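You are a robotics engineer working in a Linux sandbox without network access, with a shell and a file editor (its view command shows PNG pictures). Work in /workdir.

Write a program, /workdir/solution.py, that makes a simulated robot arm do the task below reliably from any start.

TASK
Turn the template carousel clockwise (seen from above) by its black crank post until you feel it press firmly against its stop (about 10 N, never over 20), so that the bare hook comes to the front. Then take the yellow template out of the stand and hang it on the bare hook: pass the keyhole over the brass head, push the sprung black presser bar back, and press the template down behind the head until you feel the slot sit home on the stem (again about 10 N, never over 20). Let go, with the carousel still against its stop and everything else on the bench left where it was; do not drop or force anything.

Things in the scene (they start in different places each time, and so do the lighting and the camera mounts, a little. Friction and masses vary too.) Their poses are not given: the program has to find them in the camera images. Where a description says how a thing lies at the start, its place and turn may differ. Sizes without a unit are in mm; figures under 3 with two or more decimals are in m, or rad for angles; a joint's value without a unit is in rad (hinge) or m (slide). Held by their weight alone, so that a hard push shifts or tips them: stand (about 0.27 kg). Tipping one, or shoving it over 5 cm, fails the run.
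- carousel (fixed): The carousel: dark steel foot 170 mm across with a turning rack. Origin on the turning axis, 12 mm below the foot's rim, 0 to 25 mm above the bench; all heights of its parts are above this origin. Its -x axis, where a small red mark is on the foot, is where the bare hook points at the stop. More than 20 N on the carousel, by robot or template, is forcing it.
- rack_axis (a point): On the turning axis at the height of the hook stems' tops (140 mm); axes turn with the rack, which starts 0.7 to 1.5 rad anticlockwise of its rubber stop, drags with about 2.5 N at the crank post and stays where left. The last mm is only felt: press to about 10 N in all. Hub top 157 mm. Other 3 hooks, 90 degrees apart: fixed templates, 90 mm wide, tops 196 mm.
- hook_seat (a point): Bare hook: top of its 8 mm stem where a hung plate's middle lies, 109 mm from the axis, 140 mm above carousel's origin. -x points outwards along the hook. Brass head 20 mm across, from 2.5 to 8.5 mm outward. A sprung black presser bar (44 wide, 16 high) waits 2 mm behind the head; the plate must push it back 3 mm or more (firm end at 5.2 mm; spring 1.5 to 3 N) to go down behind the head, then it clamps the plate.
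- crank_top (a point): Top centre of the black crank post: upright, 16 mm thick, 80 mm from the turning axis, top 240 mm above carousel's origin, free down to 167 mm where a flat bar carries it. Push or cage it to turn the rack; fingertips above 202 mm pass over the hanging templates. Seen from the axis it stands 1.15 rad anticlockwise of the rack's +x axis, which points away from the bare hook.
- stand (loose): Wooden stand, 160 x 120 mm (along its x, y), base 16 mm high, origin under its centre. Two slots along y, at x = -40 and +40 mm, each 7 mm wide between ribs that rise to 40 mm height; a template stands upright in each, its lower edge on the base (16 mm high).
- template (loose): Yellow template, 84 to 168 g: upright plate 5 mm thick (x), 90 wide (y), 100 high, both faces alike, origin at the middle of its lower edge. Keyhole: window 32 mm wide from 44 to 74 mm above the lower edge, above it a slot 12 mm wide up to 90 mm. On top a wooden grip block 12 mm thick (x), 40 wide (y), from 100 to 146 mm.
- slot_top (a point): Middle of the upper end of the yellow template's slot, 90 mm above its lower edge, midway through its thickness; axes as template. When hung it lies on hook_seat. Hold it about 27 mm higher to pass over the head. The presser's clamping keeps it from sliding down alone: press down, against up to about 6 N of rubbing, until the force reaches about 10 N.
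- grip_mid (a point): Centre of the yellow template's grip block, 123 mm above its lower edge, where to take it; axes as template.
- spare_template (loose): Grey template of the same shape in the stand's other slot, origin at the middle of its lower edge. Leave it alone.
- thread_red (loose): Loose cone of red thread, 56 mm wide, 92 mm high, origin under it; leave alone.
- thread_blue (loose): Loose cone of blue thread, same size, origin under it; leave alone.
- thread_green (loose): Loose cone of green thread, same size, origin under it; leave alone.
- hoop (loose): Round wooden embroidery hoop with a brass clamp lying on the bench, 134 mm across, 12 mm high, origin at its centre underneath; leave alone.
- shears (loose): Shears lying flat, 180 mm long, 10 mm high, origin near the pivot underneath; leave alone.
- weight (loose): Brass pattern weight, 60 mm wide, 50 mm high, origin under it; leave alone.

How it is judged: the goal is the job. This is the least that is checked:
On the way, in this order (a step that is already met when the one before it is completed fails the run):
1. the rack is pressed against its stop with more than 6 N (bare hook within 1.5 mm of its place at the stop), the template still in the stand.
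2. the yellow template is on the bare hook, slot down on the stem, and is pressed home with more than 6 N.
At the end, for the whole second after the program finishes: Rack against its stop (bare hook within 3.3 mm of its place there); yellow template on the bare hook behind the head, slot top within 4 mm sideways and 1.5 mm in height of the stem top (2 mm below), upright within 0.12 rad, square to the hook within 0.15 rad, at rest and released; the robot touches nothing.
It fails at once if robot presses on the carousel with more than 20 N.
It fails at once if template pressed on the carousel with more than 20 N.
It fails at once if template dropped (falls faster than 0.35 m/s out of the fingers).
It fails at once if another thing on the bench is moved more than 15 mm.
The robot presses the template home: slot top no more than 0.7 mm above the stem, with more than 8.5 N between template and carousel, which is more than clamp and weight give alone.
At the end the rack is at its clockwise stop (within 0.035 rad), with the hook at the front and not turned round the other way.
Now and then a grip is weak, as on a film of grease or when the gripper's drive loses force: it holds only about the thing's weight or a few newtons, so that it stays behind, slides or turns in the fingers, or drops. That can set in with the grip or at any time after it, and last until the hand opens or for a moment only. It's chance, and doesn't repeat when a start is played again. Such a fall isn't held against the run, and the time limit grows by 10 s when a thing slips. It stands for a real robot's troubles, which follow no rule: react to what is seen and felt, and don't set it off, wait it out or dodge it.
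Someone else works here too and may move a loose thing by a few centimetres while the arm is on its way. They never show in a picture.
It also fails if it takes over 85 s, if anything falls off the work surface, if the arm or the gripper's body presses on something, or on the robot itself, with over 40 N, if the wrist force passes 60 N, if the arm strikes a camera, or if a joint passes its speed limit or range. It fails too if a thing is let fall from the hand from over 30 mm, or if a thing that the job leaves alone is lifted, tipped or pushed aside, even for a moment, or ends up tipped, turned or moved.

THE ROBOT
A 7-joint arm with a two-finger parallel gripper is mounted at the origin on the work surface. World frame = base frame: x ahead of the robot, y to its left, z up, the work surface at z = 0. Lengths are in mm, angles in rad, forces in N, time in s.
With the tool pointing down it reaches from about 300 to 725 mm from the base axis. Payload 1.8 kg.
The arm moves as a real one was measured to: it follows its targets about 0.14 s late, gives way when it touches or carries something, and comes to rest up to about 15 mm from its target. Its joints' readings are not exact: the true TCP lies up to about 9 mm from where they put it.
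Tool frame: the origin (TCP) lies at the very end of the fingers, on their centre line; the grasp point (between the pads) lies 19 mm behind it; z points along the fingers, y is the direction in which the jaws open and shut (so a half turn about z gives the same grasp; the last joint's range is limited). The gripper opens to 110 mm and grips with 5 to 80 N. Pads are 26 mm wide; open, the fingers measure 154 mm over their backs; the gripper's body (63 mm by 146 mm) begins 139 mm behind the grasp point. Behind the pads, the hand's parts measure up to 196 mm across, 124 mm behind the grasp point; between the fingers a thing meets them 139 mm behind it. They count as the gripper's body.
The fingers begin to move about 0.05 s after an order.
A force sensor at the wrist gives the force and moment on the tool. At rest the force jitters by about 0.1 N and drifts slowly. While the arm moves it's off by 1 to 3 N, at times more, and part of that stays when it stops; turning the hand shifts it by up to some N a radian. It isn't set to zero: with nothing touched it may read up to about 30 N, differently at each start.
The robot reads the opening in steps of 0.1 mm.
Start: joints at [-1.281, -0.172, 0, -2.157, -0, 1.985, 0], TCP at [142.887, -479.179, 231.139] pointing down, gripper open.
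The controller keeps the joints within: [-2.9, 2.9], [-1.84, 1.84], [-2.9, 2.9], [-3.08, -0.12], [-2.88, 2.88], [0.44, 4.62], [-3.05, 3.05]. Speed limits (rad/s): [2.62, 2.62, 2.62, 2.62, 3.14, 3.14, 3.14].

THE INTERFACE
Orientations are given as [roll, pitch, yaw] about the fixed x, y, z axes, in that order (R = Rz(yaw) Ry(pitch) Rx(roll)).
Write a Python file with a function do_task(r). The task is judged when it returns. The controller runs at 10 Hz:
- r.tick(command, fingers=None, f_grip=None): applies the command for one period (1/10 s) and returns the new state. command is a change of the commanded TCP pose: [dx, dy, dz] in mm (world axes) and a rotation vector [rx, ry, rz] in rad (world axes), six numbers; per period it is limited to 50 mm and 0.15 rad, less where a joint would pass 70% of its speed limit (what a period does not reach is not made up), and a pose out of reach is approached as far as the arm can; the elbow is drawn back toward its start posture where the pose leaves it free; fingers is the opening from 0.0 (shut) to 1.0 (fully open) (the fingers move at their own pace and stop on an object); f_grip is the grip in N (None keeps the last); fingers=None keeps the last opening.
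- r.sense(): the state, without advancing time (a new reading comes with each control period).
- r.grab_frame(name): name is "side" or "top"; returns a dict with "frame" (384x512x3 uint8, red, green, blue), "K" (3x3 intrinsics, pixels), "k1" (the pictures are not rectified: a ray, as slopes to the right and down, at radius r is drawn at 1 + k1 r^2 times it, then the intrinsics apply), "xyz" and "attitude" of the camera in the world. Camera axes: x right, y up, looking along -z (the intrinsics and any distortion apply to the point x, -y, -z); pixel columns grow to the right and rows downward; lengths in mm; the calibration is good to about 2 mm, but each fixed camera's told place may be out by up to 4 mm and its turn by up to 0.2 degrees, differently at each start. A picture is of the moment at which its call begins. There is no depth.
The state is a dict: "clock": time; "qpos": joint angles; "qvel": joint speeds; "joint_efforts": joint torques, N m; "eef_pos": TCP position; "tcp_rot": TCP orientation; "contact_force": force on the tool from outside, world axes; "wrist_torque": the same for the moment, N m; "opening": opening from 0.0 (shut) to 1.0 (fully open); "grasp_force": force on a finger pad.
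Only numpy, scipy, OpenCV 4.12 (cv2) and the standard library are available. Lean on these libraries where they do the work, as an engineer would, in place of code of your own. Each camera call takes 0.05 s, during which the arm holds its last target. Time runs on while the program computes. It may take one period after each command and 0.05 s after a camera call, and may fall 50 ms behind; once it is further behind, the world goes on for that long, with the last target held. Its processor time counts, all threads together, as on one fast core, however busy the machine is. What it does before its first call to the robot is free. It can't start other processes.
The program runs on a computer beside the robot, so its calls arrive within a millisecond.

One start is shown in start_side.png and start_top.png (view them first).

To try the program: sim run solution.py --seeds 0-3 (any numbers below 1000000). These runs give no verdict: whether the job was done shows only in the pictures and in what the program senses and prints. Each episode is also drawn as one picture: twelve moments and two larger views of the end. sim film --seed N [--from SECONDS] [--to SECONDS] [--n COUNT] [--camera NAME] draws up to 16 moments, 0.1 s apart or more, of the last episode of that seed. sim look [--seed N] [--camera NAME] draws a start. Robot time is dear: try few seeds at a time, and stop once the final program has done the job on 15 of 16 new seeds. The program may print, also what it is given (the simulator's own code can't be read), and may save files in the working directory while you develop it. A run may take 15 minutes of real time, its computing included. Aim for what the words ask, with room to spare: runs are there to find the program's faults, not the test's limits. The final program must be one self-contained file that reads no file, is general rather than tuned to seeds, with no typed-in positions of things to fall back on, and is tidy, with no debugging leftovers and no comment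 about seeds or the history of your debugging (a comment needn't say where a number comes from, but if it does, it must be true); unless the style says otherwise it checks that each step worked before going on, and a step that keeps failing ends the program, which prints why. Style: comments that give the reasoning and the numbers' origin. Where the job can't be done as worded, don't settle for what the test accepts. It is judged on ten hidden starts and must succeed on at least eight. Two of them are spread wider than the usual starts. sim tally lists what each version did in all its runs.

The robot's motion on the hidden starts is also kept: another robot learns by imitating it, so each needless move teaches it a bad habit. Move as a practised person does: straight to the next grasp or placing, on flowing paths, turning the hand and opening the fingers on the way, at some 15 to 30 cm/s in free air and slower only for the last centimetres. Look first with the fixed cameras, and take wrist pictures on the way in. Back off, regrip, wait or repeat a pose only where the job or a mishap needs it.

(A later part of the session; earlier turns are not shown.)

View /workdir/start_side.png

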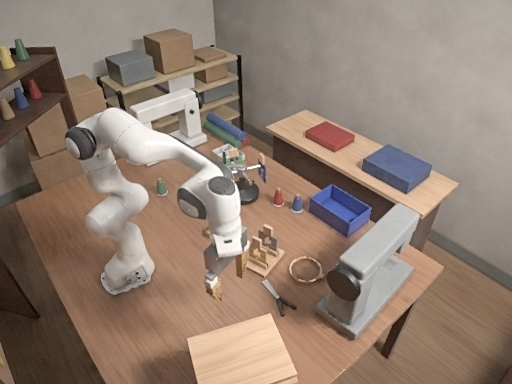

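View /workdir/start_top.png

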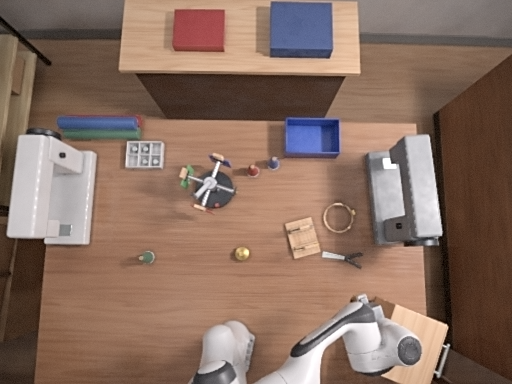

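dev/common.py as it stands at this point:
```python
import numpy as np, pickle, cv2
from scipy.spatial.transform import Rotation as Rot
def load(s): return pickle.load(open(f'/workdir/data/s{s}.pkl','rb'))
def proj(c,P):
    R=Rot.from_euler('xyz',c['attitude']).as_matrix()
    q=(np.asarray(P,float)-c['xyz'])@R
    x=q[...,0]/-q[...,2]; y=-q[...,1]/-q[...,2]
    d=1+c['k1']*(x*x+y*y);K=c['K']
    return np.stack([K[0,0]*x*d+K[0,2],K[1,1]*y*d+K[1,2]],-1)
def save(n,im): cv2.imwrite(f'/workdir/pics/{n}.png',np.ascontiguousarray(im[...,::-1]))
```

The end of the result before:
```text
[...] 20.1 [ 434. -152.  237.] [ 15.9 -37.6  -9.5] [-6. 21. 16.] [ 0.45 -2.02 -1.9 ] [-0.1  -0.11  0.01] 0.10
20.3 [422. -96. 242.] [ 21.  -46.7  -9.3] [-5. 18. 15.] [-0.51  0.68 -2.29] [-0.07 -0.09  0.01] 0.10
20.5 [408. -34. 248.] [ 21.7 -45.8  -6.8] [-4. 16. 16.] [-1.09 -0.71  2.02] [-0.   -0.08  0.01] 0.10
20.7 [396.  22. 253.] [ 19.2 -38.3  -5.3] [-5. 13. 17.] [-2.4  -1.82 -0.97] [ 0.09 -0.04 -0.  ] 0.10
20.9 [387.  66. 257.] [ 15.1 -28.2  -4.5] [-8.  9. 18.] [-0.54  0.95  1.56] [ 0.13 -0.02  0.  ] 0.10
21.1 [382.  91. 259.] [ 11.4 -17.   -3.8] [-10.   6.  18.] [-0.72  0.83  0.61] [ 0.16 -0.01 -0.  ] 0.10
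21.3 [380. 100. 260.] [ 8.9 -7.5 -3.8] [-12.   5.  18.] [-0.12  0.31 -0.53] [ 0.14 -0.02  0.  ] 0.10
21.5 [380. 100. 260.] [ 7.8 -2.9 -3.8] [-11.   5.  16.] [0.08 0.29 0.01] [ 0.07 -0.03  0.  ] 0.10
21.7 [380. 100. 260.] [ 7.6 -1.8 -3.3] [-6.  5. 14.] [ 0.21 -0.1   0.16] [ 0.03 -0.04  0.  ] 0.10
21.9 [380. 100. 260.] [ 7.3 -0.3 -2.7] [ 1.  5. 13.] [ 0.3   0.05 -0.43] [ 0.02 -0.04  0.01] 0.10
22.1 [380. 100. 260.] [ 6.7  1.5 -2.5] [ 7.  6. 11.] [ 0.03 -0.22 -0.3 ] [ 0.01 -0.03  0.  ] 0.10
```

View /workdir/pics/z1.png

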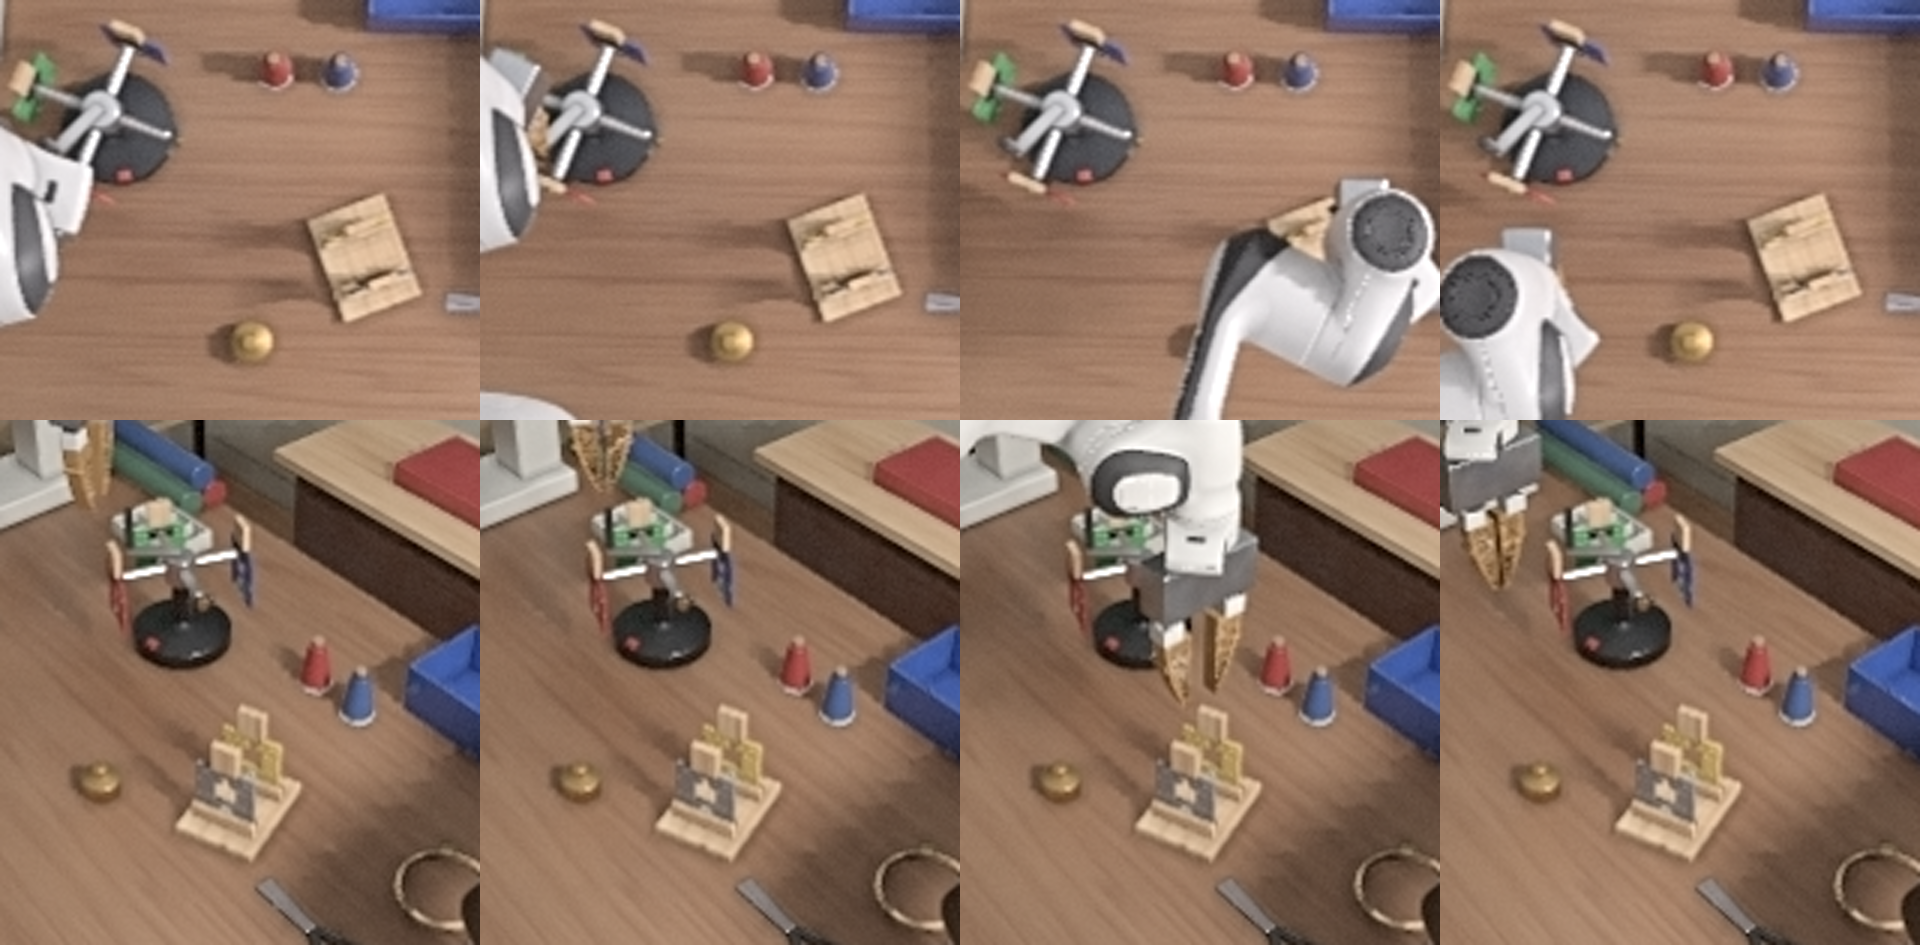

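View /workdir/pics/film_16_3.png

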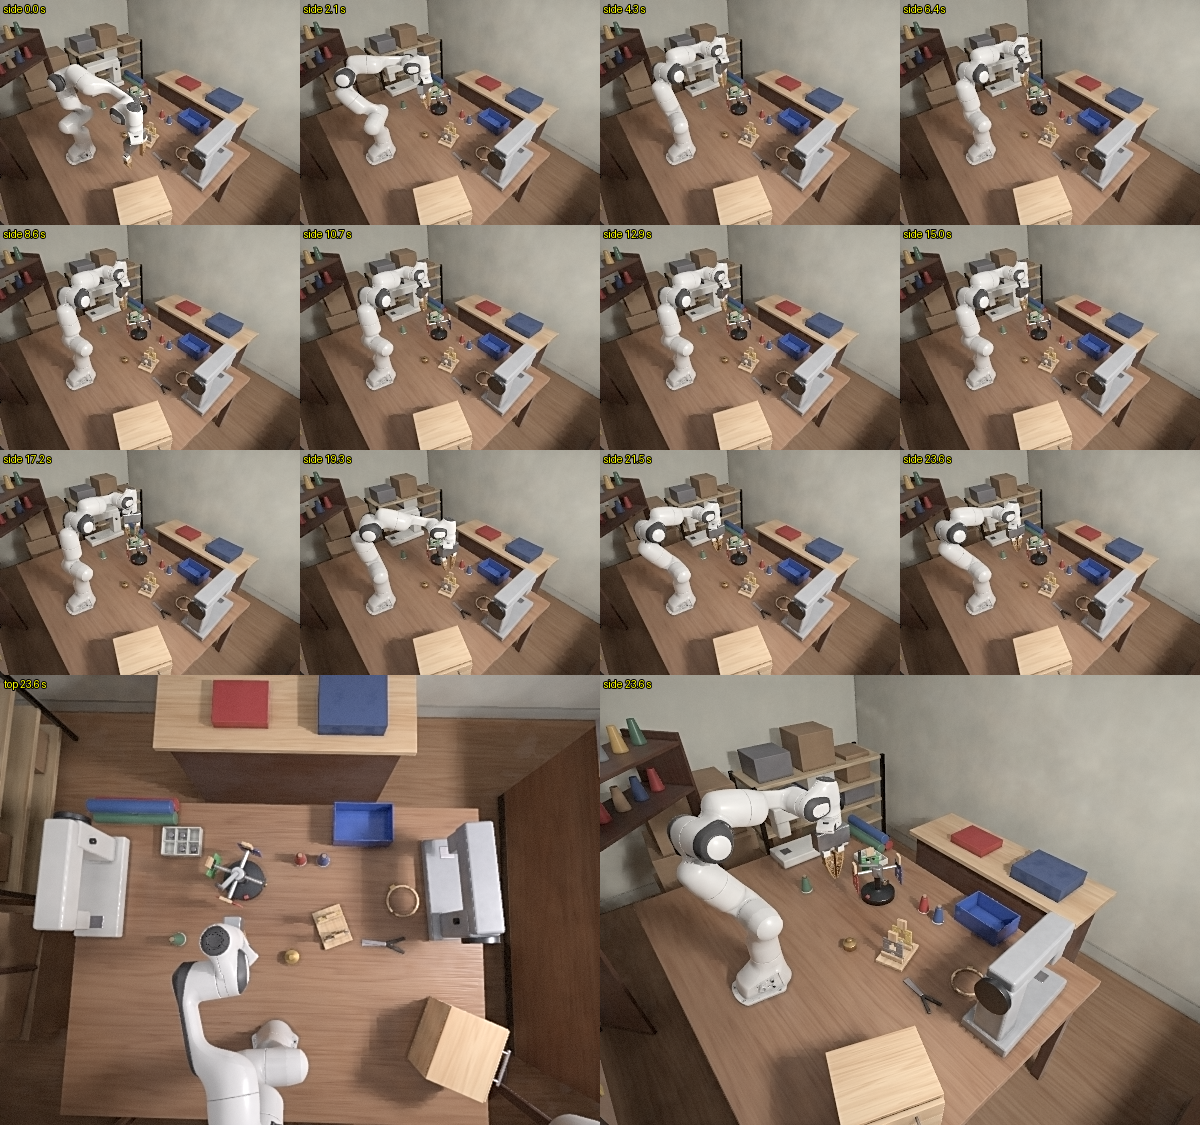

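```bash
cd /workdir/dev; cat >> common.py <<'E'
DH=[(0,333,0),(0,0,-np.pi/2),(0,316,np.pi/2),(82.5,0,np.pi/2),(-82.5,384,-np.pi/2),(0,0,np.pi/2),(88,0,np.pi/2)]
def frames(q):
    T=np.eye(4);o=[]
    for (a,d,al),t in zip(DH,q):
        ca,sa,ct,st=np.cos(al),np.sin(al),np.cos(t),np.sin(t)
        T=T@np.array([[ct,-st,0,a],[st*ca,ct*ca,-sa,-sa*d],[st*sa,ct*sa,ca,ca*d],[0,0,0,1]]);o.append(T)
    return o
def plot(name,series,w=1500,h=220):
    ims=[]
    cols=[(255,0,0),(0,150,0),(0,0,255),(200,150,0),(0,170,170),(170,0,170),(0,0,0)]
    for title,t,Y in series:
        Y=np.asarray(Y,float).reshape(len(t),-1); t=np.asarray(t)
        im=np.full((h,w,3),255,np.uint8); lo,hi=np.nanmin(Y),np.nanmax(Y); hi+=1e-6
        X=lambda t_:60+(t_-t[0])/(t[-1]-t[0])*(w-70); Z=lambda y:h-15-(y-lo)/(hi-lo)*(h-30)
        st=10**np.floor(np.log10((hi-lo)/3)); st*= 5 if (hi-lo)/st>20 else 2 if (hi-lo)/st>8 else 1
        for y in np.arange(np.ceil(lo/st)*st,hi,st):
            cv2.line(im,(60,int(Z(y))),(w,int(Z(y))),(220,220,220)); cv2.putText(im,'%.4g'%round(y,6),(2,int(Z(y))+4),0,.4,(0,0,0))
        for x in range(int(np.ceil(t[0])),int(t[-1])+1):
            cv2.line(im,(int(X(x)),0),(int(X(x)),h),(220,220,220)); cv2.putText(im,str(x),(int(X(x)),h-2),0,.4,(0,0,0))
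        for k in range(Y.shape[1]): cv2.polylines(im,[np.stack([X(t),Z(Y[:,k])],1).astype(np.int32)],False,cols[k],1,cv2.LINE_AA)
        cv2.putText(im,title,(70,12),0,.5,(0,0,0)); ims.append(im)
    save(name,np.vstack(ims))
E
python3 - <<'E'
from common import *
np.set_printoptions(precision=4,suppress=True,linewidth=200)
for key in ('399573','377280'):
    log,fr=pickle.load(open(f'../data/e{key}.pkl','rb'))
    for l in log[::80]:
        T=frames(l['qpos'])[-1]; print(T[:3,:3].T@(l['eef_pos']-T[:3,3]), Rot.from_matrix(T[:3,:3].T@Rot.from_euler('xyz',l['tcp_rot']).as_matrix()).as_rotvec())
    T=frames(log[0]['qpos'])[-1]; off=T[:3,:3].T@(log[0]['eef_pos']-T[:3,3])
    E=[];V=[]
    for l in log:
        q=l['qpos'].copy(); Rd=Rot.from_euler('xyz',[np.pi,0,l['cy']])
        q[2]=0
        for it in range(4):
            F=frames(q);p=F[-1][:3,3]+F[-1][:3,:3]@off
            J=np.array([np.r_[np.cross(f[:3,2],p-f[:3,3]),f[:3,2]] for f in F]).T; J[:,2]=0
            e=np.r_[l['cmd']-p,(Rd*Rot.from_matrix(F[-1][:3,:3]).inv()).as_rotvec()]
            q+=np.linalg.pinv(J)@e
        E.append(q-l['qpos']);V.append(l['qvel'])
    E=np.array(E);V=np.array(V);t=[l['clock'] for l in log]
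    if key=='399573': plot('p',[(f'j{j+1} err-0.14v (mrad), v/20',t,np.c_[(E[:,j]-.14*V[:,j])*1000,np.clip(V[:,j]*500,-20,20)]) for j in range(7)])
E
```

View /workdir/pics/p.png

```text
[  0.   -0.  348.3] [ 0. -0. -0.]
[ -0.   -0.  348.3] [ 0. -0.  0.]
[ -0.    0.  348.3] [-0. -0.  0.]
[  0.   -0.  348.3] [ 0.  0. -0.]
[ -0.   -0.  348.3] [ 0. -0. -0.]
[ -0.    0.  348.3] [-0. -0.  0.]
```

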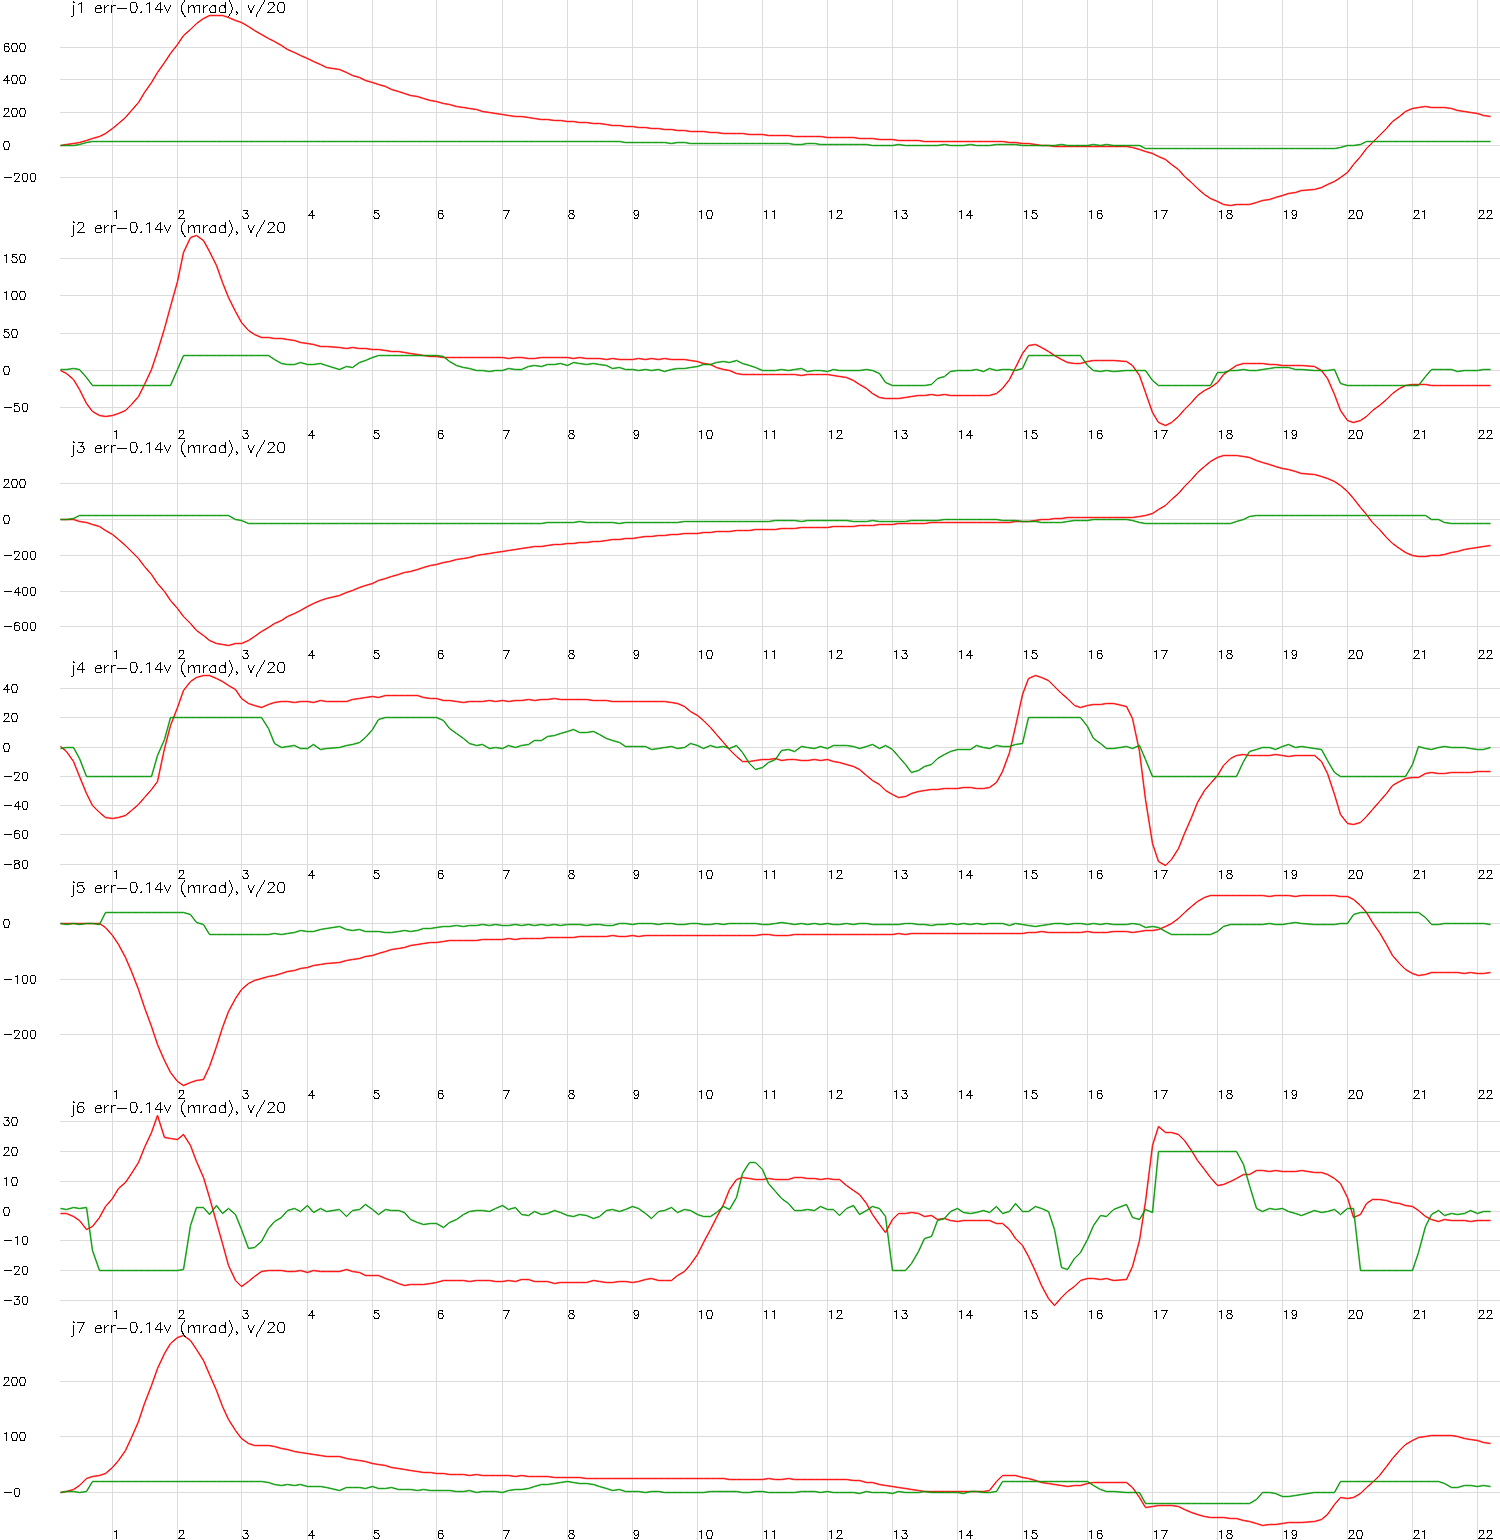

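```bash
cd /workdir/dev; cat > ident.py <<'E'
from common import *
from scipy.optimize import least_squares
np.set_printoptions(precision=3,suppress=True,linewidth=200)
def fk(q,L=348.3):
    F=frames(q);p=F[-1][:3,3]+F[-1][:3,2]*L
    J=np.array([np.r_[np.cross(f[:3,2],p-f[:3,3])/1000,f[:3,2]] for f in F]).T
    return p,F[-1][:3,:3],J,F
Q0=np.array([-1.281,-0.172,0,-2.157,0,1.985,0])
def qcmd(log,k):
    q=Q0.copy();o=[]
    for l in log:
        Rd=Rot.from_euler('xyz',[np.pi,0,l['cy']]).as_matrix()
        for it in range(3):
            p,R,J,F=fk(q);Ji=np.linalg.pinv(J)
            q=q+Ji@np.r_[(l['cmd']-p)/1000,Rot.from_matrix(Rd@R.T).as_rotvec()]+(k*(np.eye(7)-Ji@J)@(Q0-q) if it==0 else 0)
        o.append(q)
    return np.array(o)
if __name__=='__main__':
  for key in ('399573','377280'):
    log,fr=pickle.load(open(f'../data/e{key}.pkl','rb'))
    Q=np.array([l['qpos'] for l in log]);V=np.array([l['qvel'] for l in log]);T=np.array([l['joint_efforts'] for l in log]);t=[l['clock'] for l in log]
    for k in (.03,.035,.04,.045,.05,.06): print(k,np.std((qcmd(log,k)-Q-.14*V)[:,2]))
    best=min((.03,.035,.04,.045,.05,.06),key=lambda k:np.std((qcmd(log,k)-Q-.14*V)[:,2]))
    E=qcmd(log,best)-Q
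    if key=='399573': plot('p',[(f'j{j+1} err-0.14v (mrad), v/20',t,np.c_[(E[:,j]-.14*V[:,j])*1000,np.clip(V[:,j]*500,-20,20)]) for j in range(7)])
    for L in (107,200,348.3):
        A=[];b=[]
        for q,v,e,tau in zip(Q,V,E,T):
            p,R,J,F=fk(q,L);G=[]
            for i in range(1,7):
                for c in range(4):
                    g=np.zeros(7)
                    for j in range(i+1):
                        g[j]=np.cross(F[j][:3,2],F[i][:3,c] if c<3 else (F[i][:3,3]-F[j][:3,3])/1000)[2]
                    G.append(g)
            A.append(np.c_[np.diag(e),J[:3].T@J[:3]@e,J[3:].T@J[3:]@e,-np.diag(v),-J[:3].T@J[:3]@v,-J[3:].T@J[3:]@v,np.array(G).T]);b.append(tau)
        A=np.vstack(A);b=np.concatenate(b);x=np.linalg.lstsq(A,b,rcond=1e-8)[0]
        print(L,x[:9],x[9:18],np.std((A@x-b).reshape(-1,7),0))
    tau=(b-A[:,18:]@x[18:]).reshape(-1,7)
    if key=='399573': plot('p2',[(f'j{j+1} tau',t,np.c_[tau[:,j],np.clip(V[:,j]*20,-1,1)]) for j in range(7)])
E
python3 ident.py
```

View /workdir/pics/p2.png

```text
0.03 0.2934928094118902
0.035 0.28320343784975965
0.04 0.275204291556726
0.045 0.26897067743333647
0.05 0.2640982264123142
0.06 0.25727648171801376
107 [-0.403 15.159 -0.063 35.133  1.178  0.686 -0.991  1.833 -3.23 ] [-2.186 -1.218 -0.894  7.221 -4.43  -2.593 -0.631 -1.618 -0.726] [0.855 0.789 0.557 0.349 0.28  0.23  0.292]
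200 [-0.402 14.953 -0.06  34.981  1.167  0.681 -0.989  3.34  -3.257] [-2.22  -1.281 -0.965  7.21  -4.323 -2.581 -0.634 -1.308 -0.725] [0.854 0.791 0.554 0.349 0.285 0.23  0.291]
348.3 [-0.389 14.837 -0.059 34.723  1.162  0.558 -0.982  5.072 -3.504] [-2.361 -1.346 -1.156  7.148 -4.261 -2.603 -0.65  -0.591 -0.731] [0.852 0.793 0.553 0.348 0.29  0.231 0.292]
0.03 0.2935180192180106
0.035 0.28322932512896576
0.04 0.2752308769023386
0.045 0.2689979373510461
0.05 0.26412612156969645
0.06 0.2573055260424347
107 [-0.403 15.13  -0.063 35.187  1.176  0.726 -0.996  2.069 -3.245] [-2.179 -1.223 -0.896  7.236 -4.435 -2.572 -0.633 -1.571 -0.729] [0.855 0.79  0.557 0.349 0.28  0.231 0.292]
200 [-0.402 14.928 -0.059 35.031  1.164  0.72  -0.994  3.61  -3.271] [-2.21  -1.285 -0.963  7.225 -4.329 -2.56  -0.636 -1.268 -0.727] [0.854 0.792 0.554 0.349 0.285 0.231 0.292]
348.3 [-0.388 14.821 -0.059 34.772  1.155  0.599 -0.987  5.315 -3.515] [-2.348 -1.349 -1.151  7.164 -4.265 -2.58  -0.652 -0.566 -0.732] [0.852 0.794 0.552 0.347 0.289 0.231 0.292]
```

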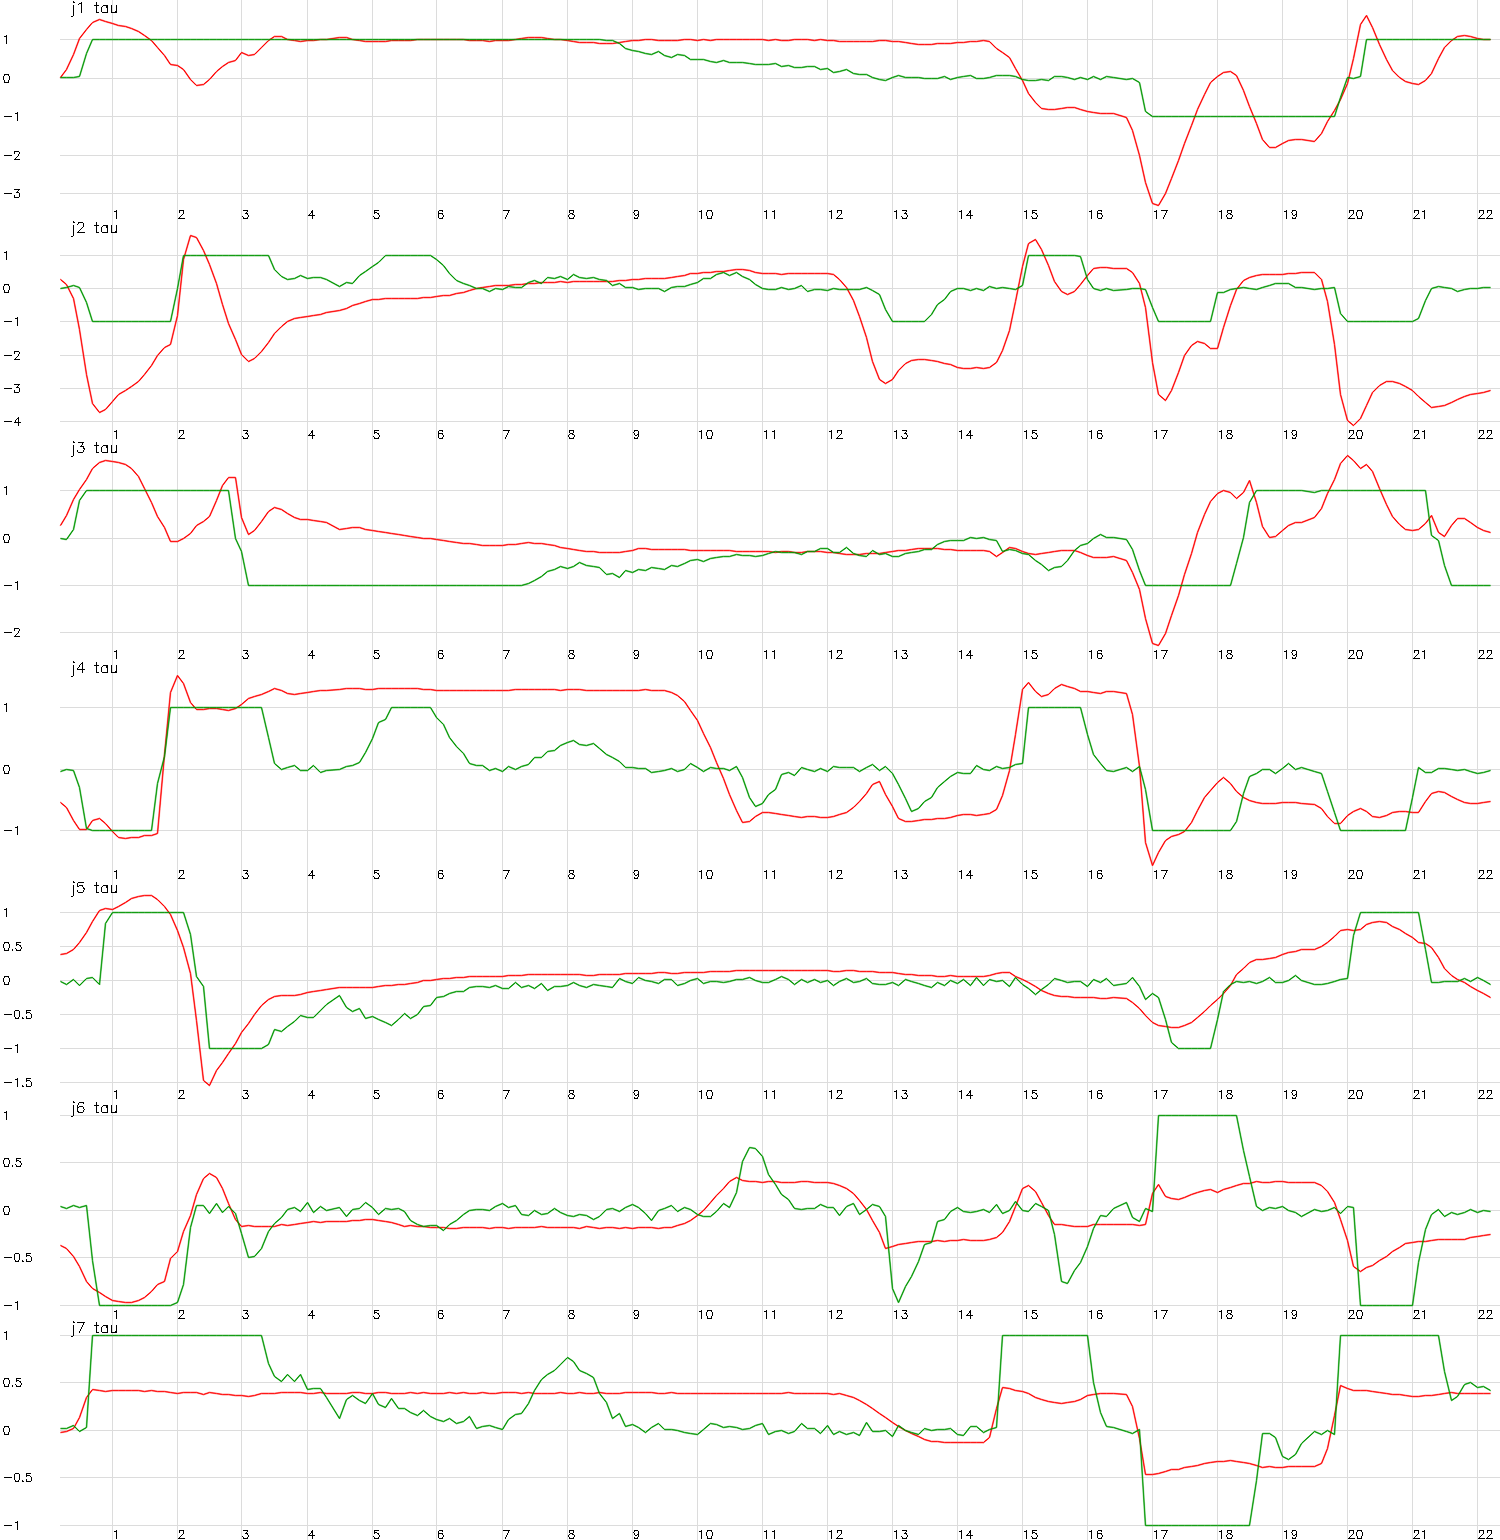

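```bash
cd /workdir/dev; sed -i 's/@(Q0-q) if it==0/@((Q0-q)*np.array([0,0,1,0,0,0,0])) if it==0/; s/(.03,.035,.04,.045,.05,.06)/(.05,.06,.07,.075,.08,.09,.1,.12)/g' ident.py; python3 ident.py
```

View /workdir/pics/p.png

```text
0.05 0.10997980858712918
0.06 0.08040419024970585
0.07 0.056362726285714045
0.075 0.0467951543524854
0.08 0.03927520587487348
0.09 0.03217117394335528
0.1 0.03576184354367027
0.12 0.05538927080888625
107 [  9.275  25.643   8.669  20.574  28.806  26.123   8.932 399.743  13.935] [-4.133  5.218 -2.587  4.027  1.046  2.705  0.928 56.713  2.281] [0.375 0.19  0.24  0.13  0.136 0.082 0.064]
200 [ 12.423  39.726   5.943  16.152  33.261  31.302  13.689 346.599   3.876] [-4.06   7.079 -2.588  3.359  0.787  3.672  1.385 51.689  0.935] [0.445 0.166 0.234 0.153 0.158 0.152 0.092]
348.3 [ 15.463  55.658   3.98   17.646  42.392  30.315  17.901 189.008  -5.904] [-3.266  9.173 -1.847  3.933  1.659  3.5    1.858 30.006 -0.606] [0.581 0.225 0.312 0.228 0.186 0.154 0.146]
0.05 0.10997095412982319
0.06 0.08039129065152643
0.07 0.056346006811052396
0.075 0.046776895420232764
0.08 0.039256216360948844
0.09 0.0321562719010982
0.1 0.03575727585679029
0.12 0.05539946667766451
107 [  9.275  25.892   8.619  20.803  29.176  26.185   9.    397.906  13.777] [-4.214  5.187 -2.605  4.119  1.086  2.696  0.939 56.637  2.261] [0.377 0.185 0.238 0.137 0.136 0.08  0.062]
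200 [ 12.433  39.886   5.895  16.4    33.644  31.22   13.654 345.437   3.924] [-4.124  7.053 -2.604  3.443  0.837  3.64   1.384 51.662  0.942] [0.446 0.159 0.233 0.156 0.156 0.151 0.091]
348.3 [ 15.495  55.747   3.941  17.869  42.619  30.146  17.785 188.667  -5.695] [-3.295  9.163 -1.855  3.998  1.691  3.459  1.846 30.022 -0.576] [0.582 0.22  0.312 0.228 0.185 0.153 0.145]
```

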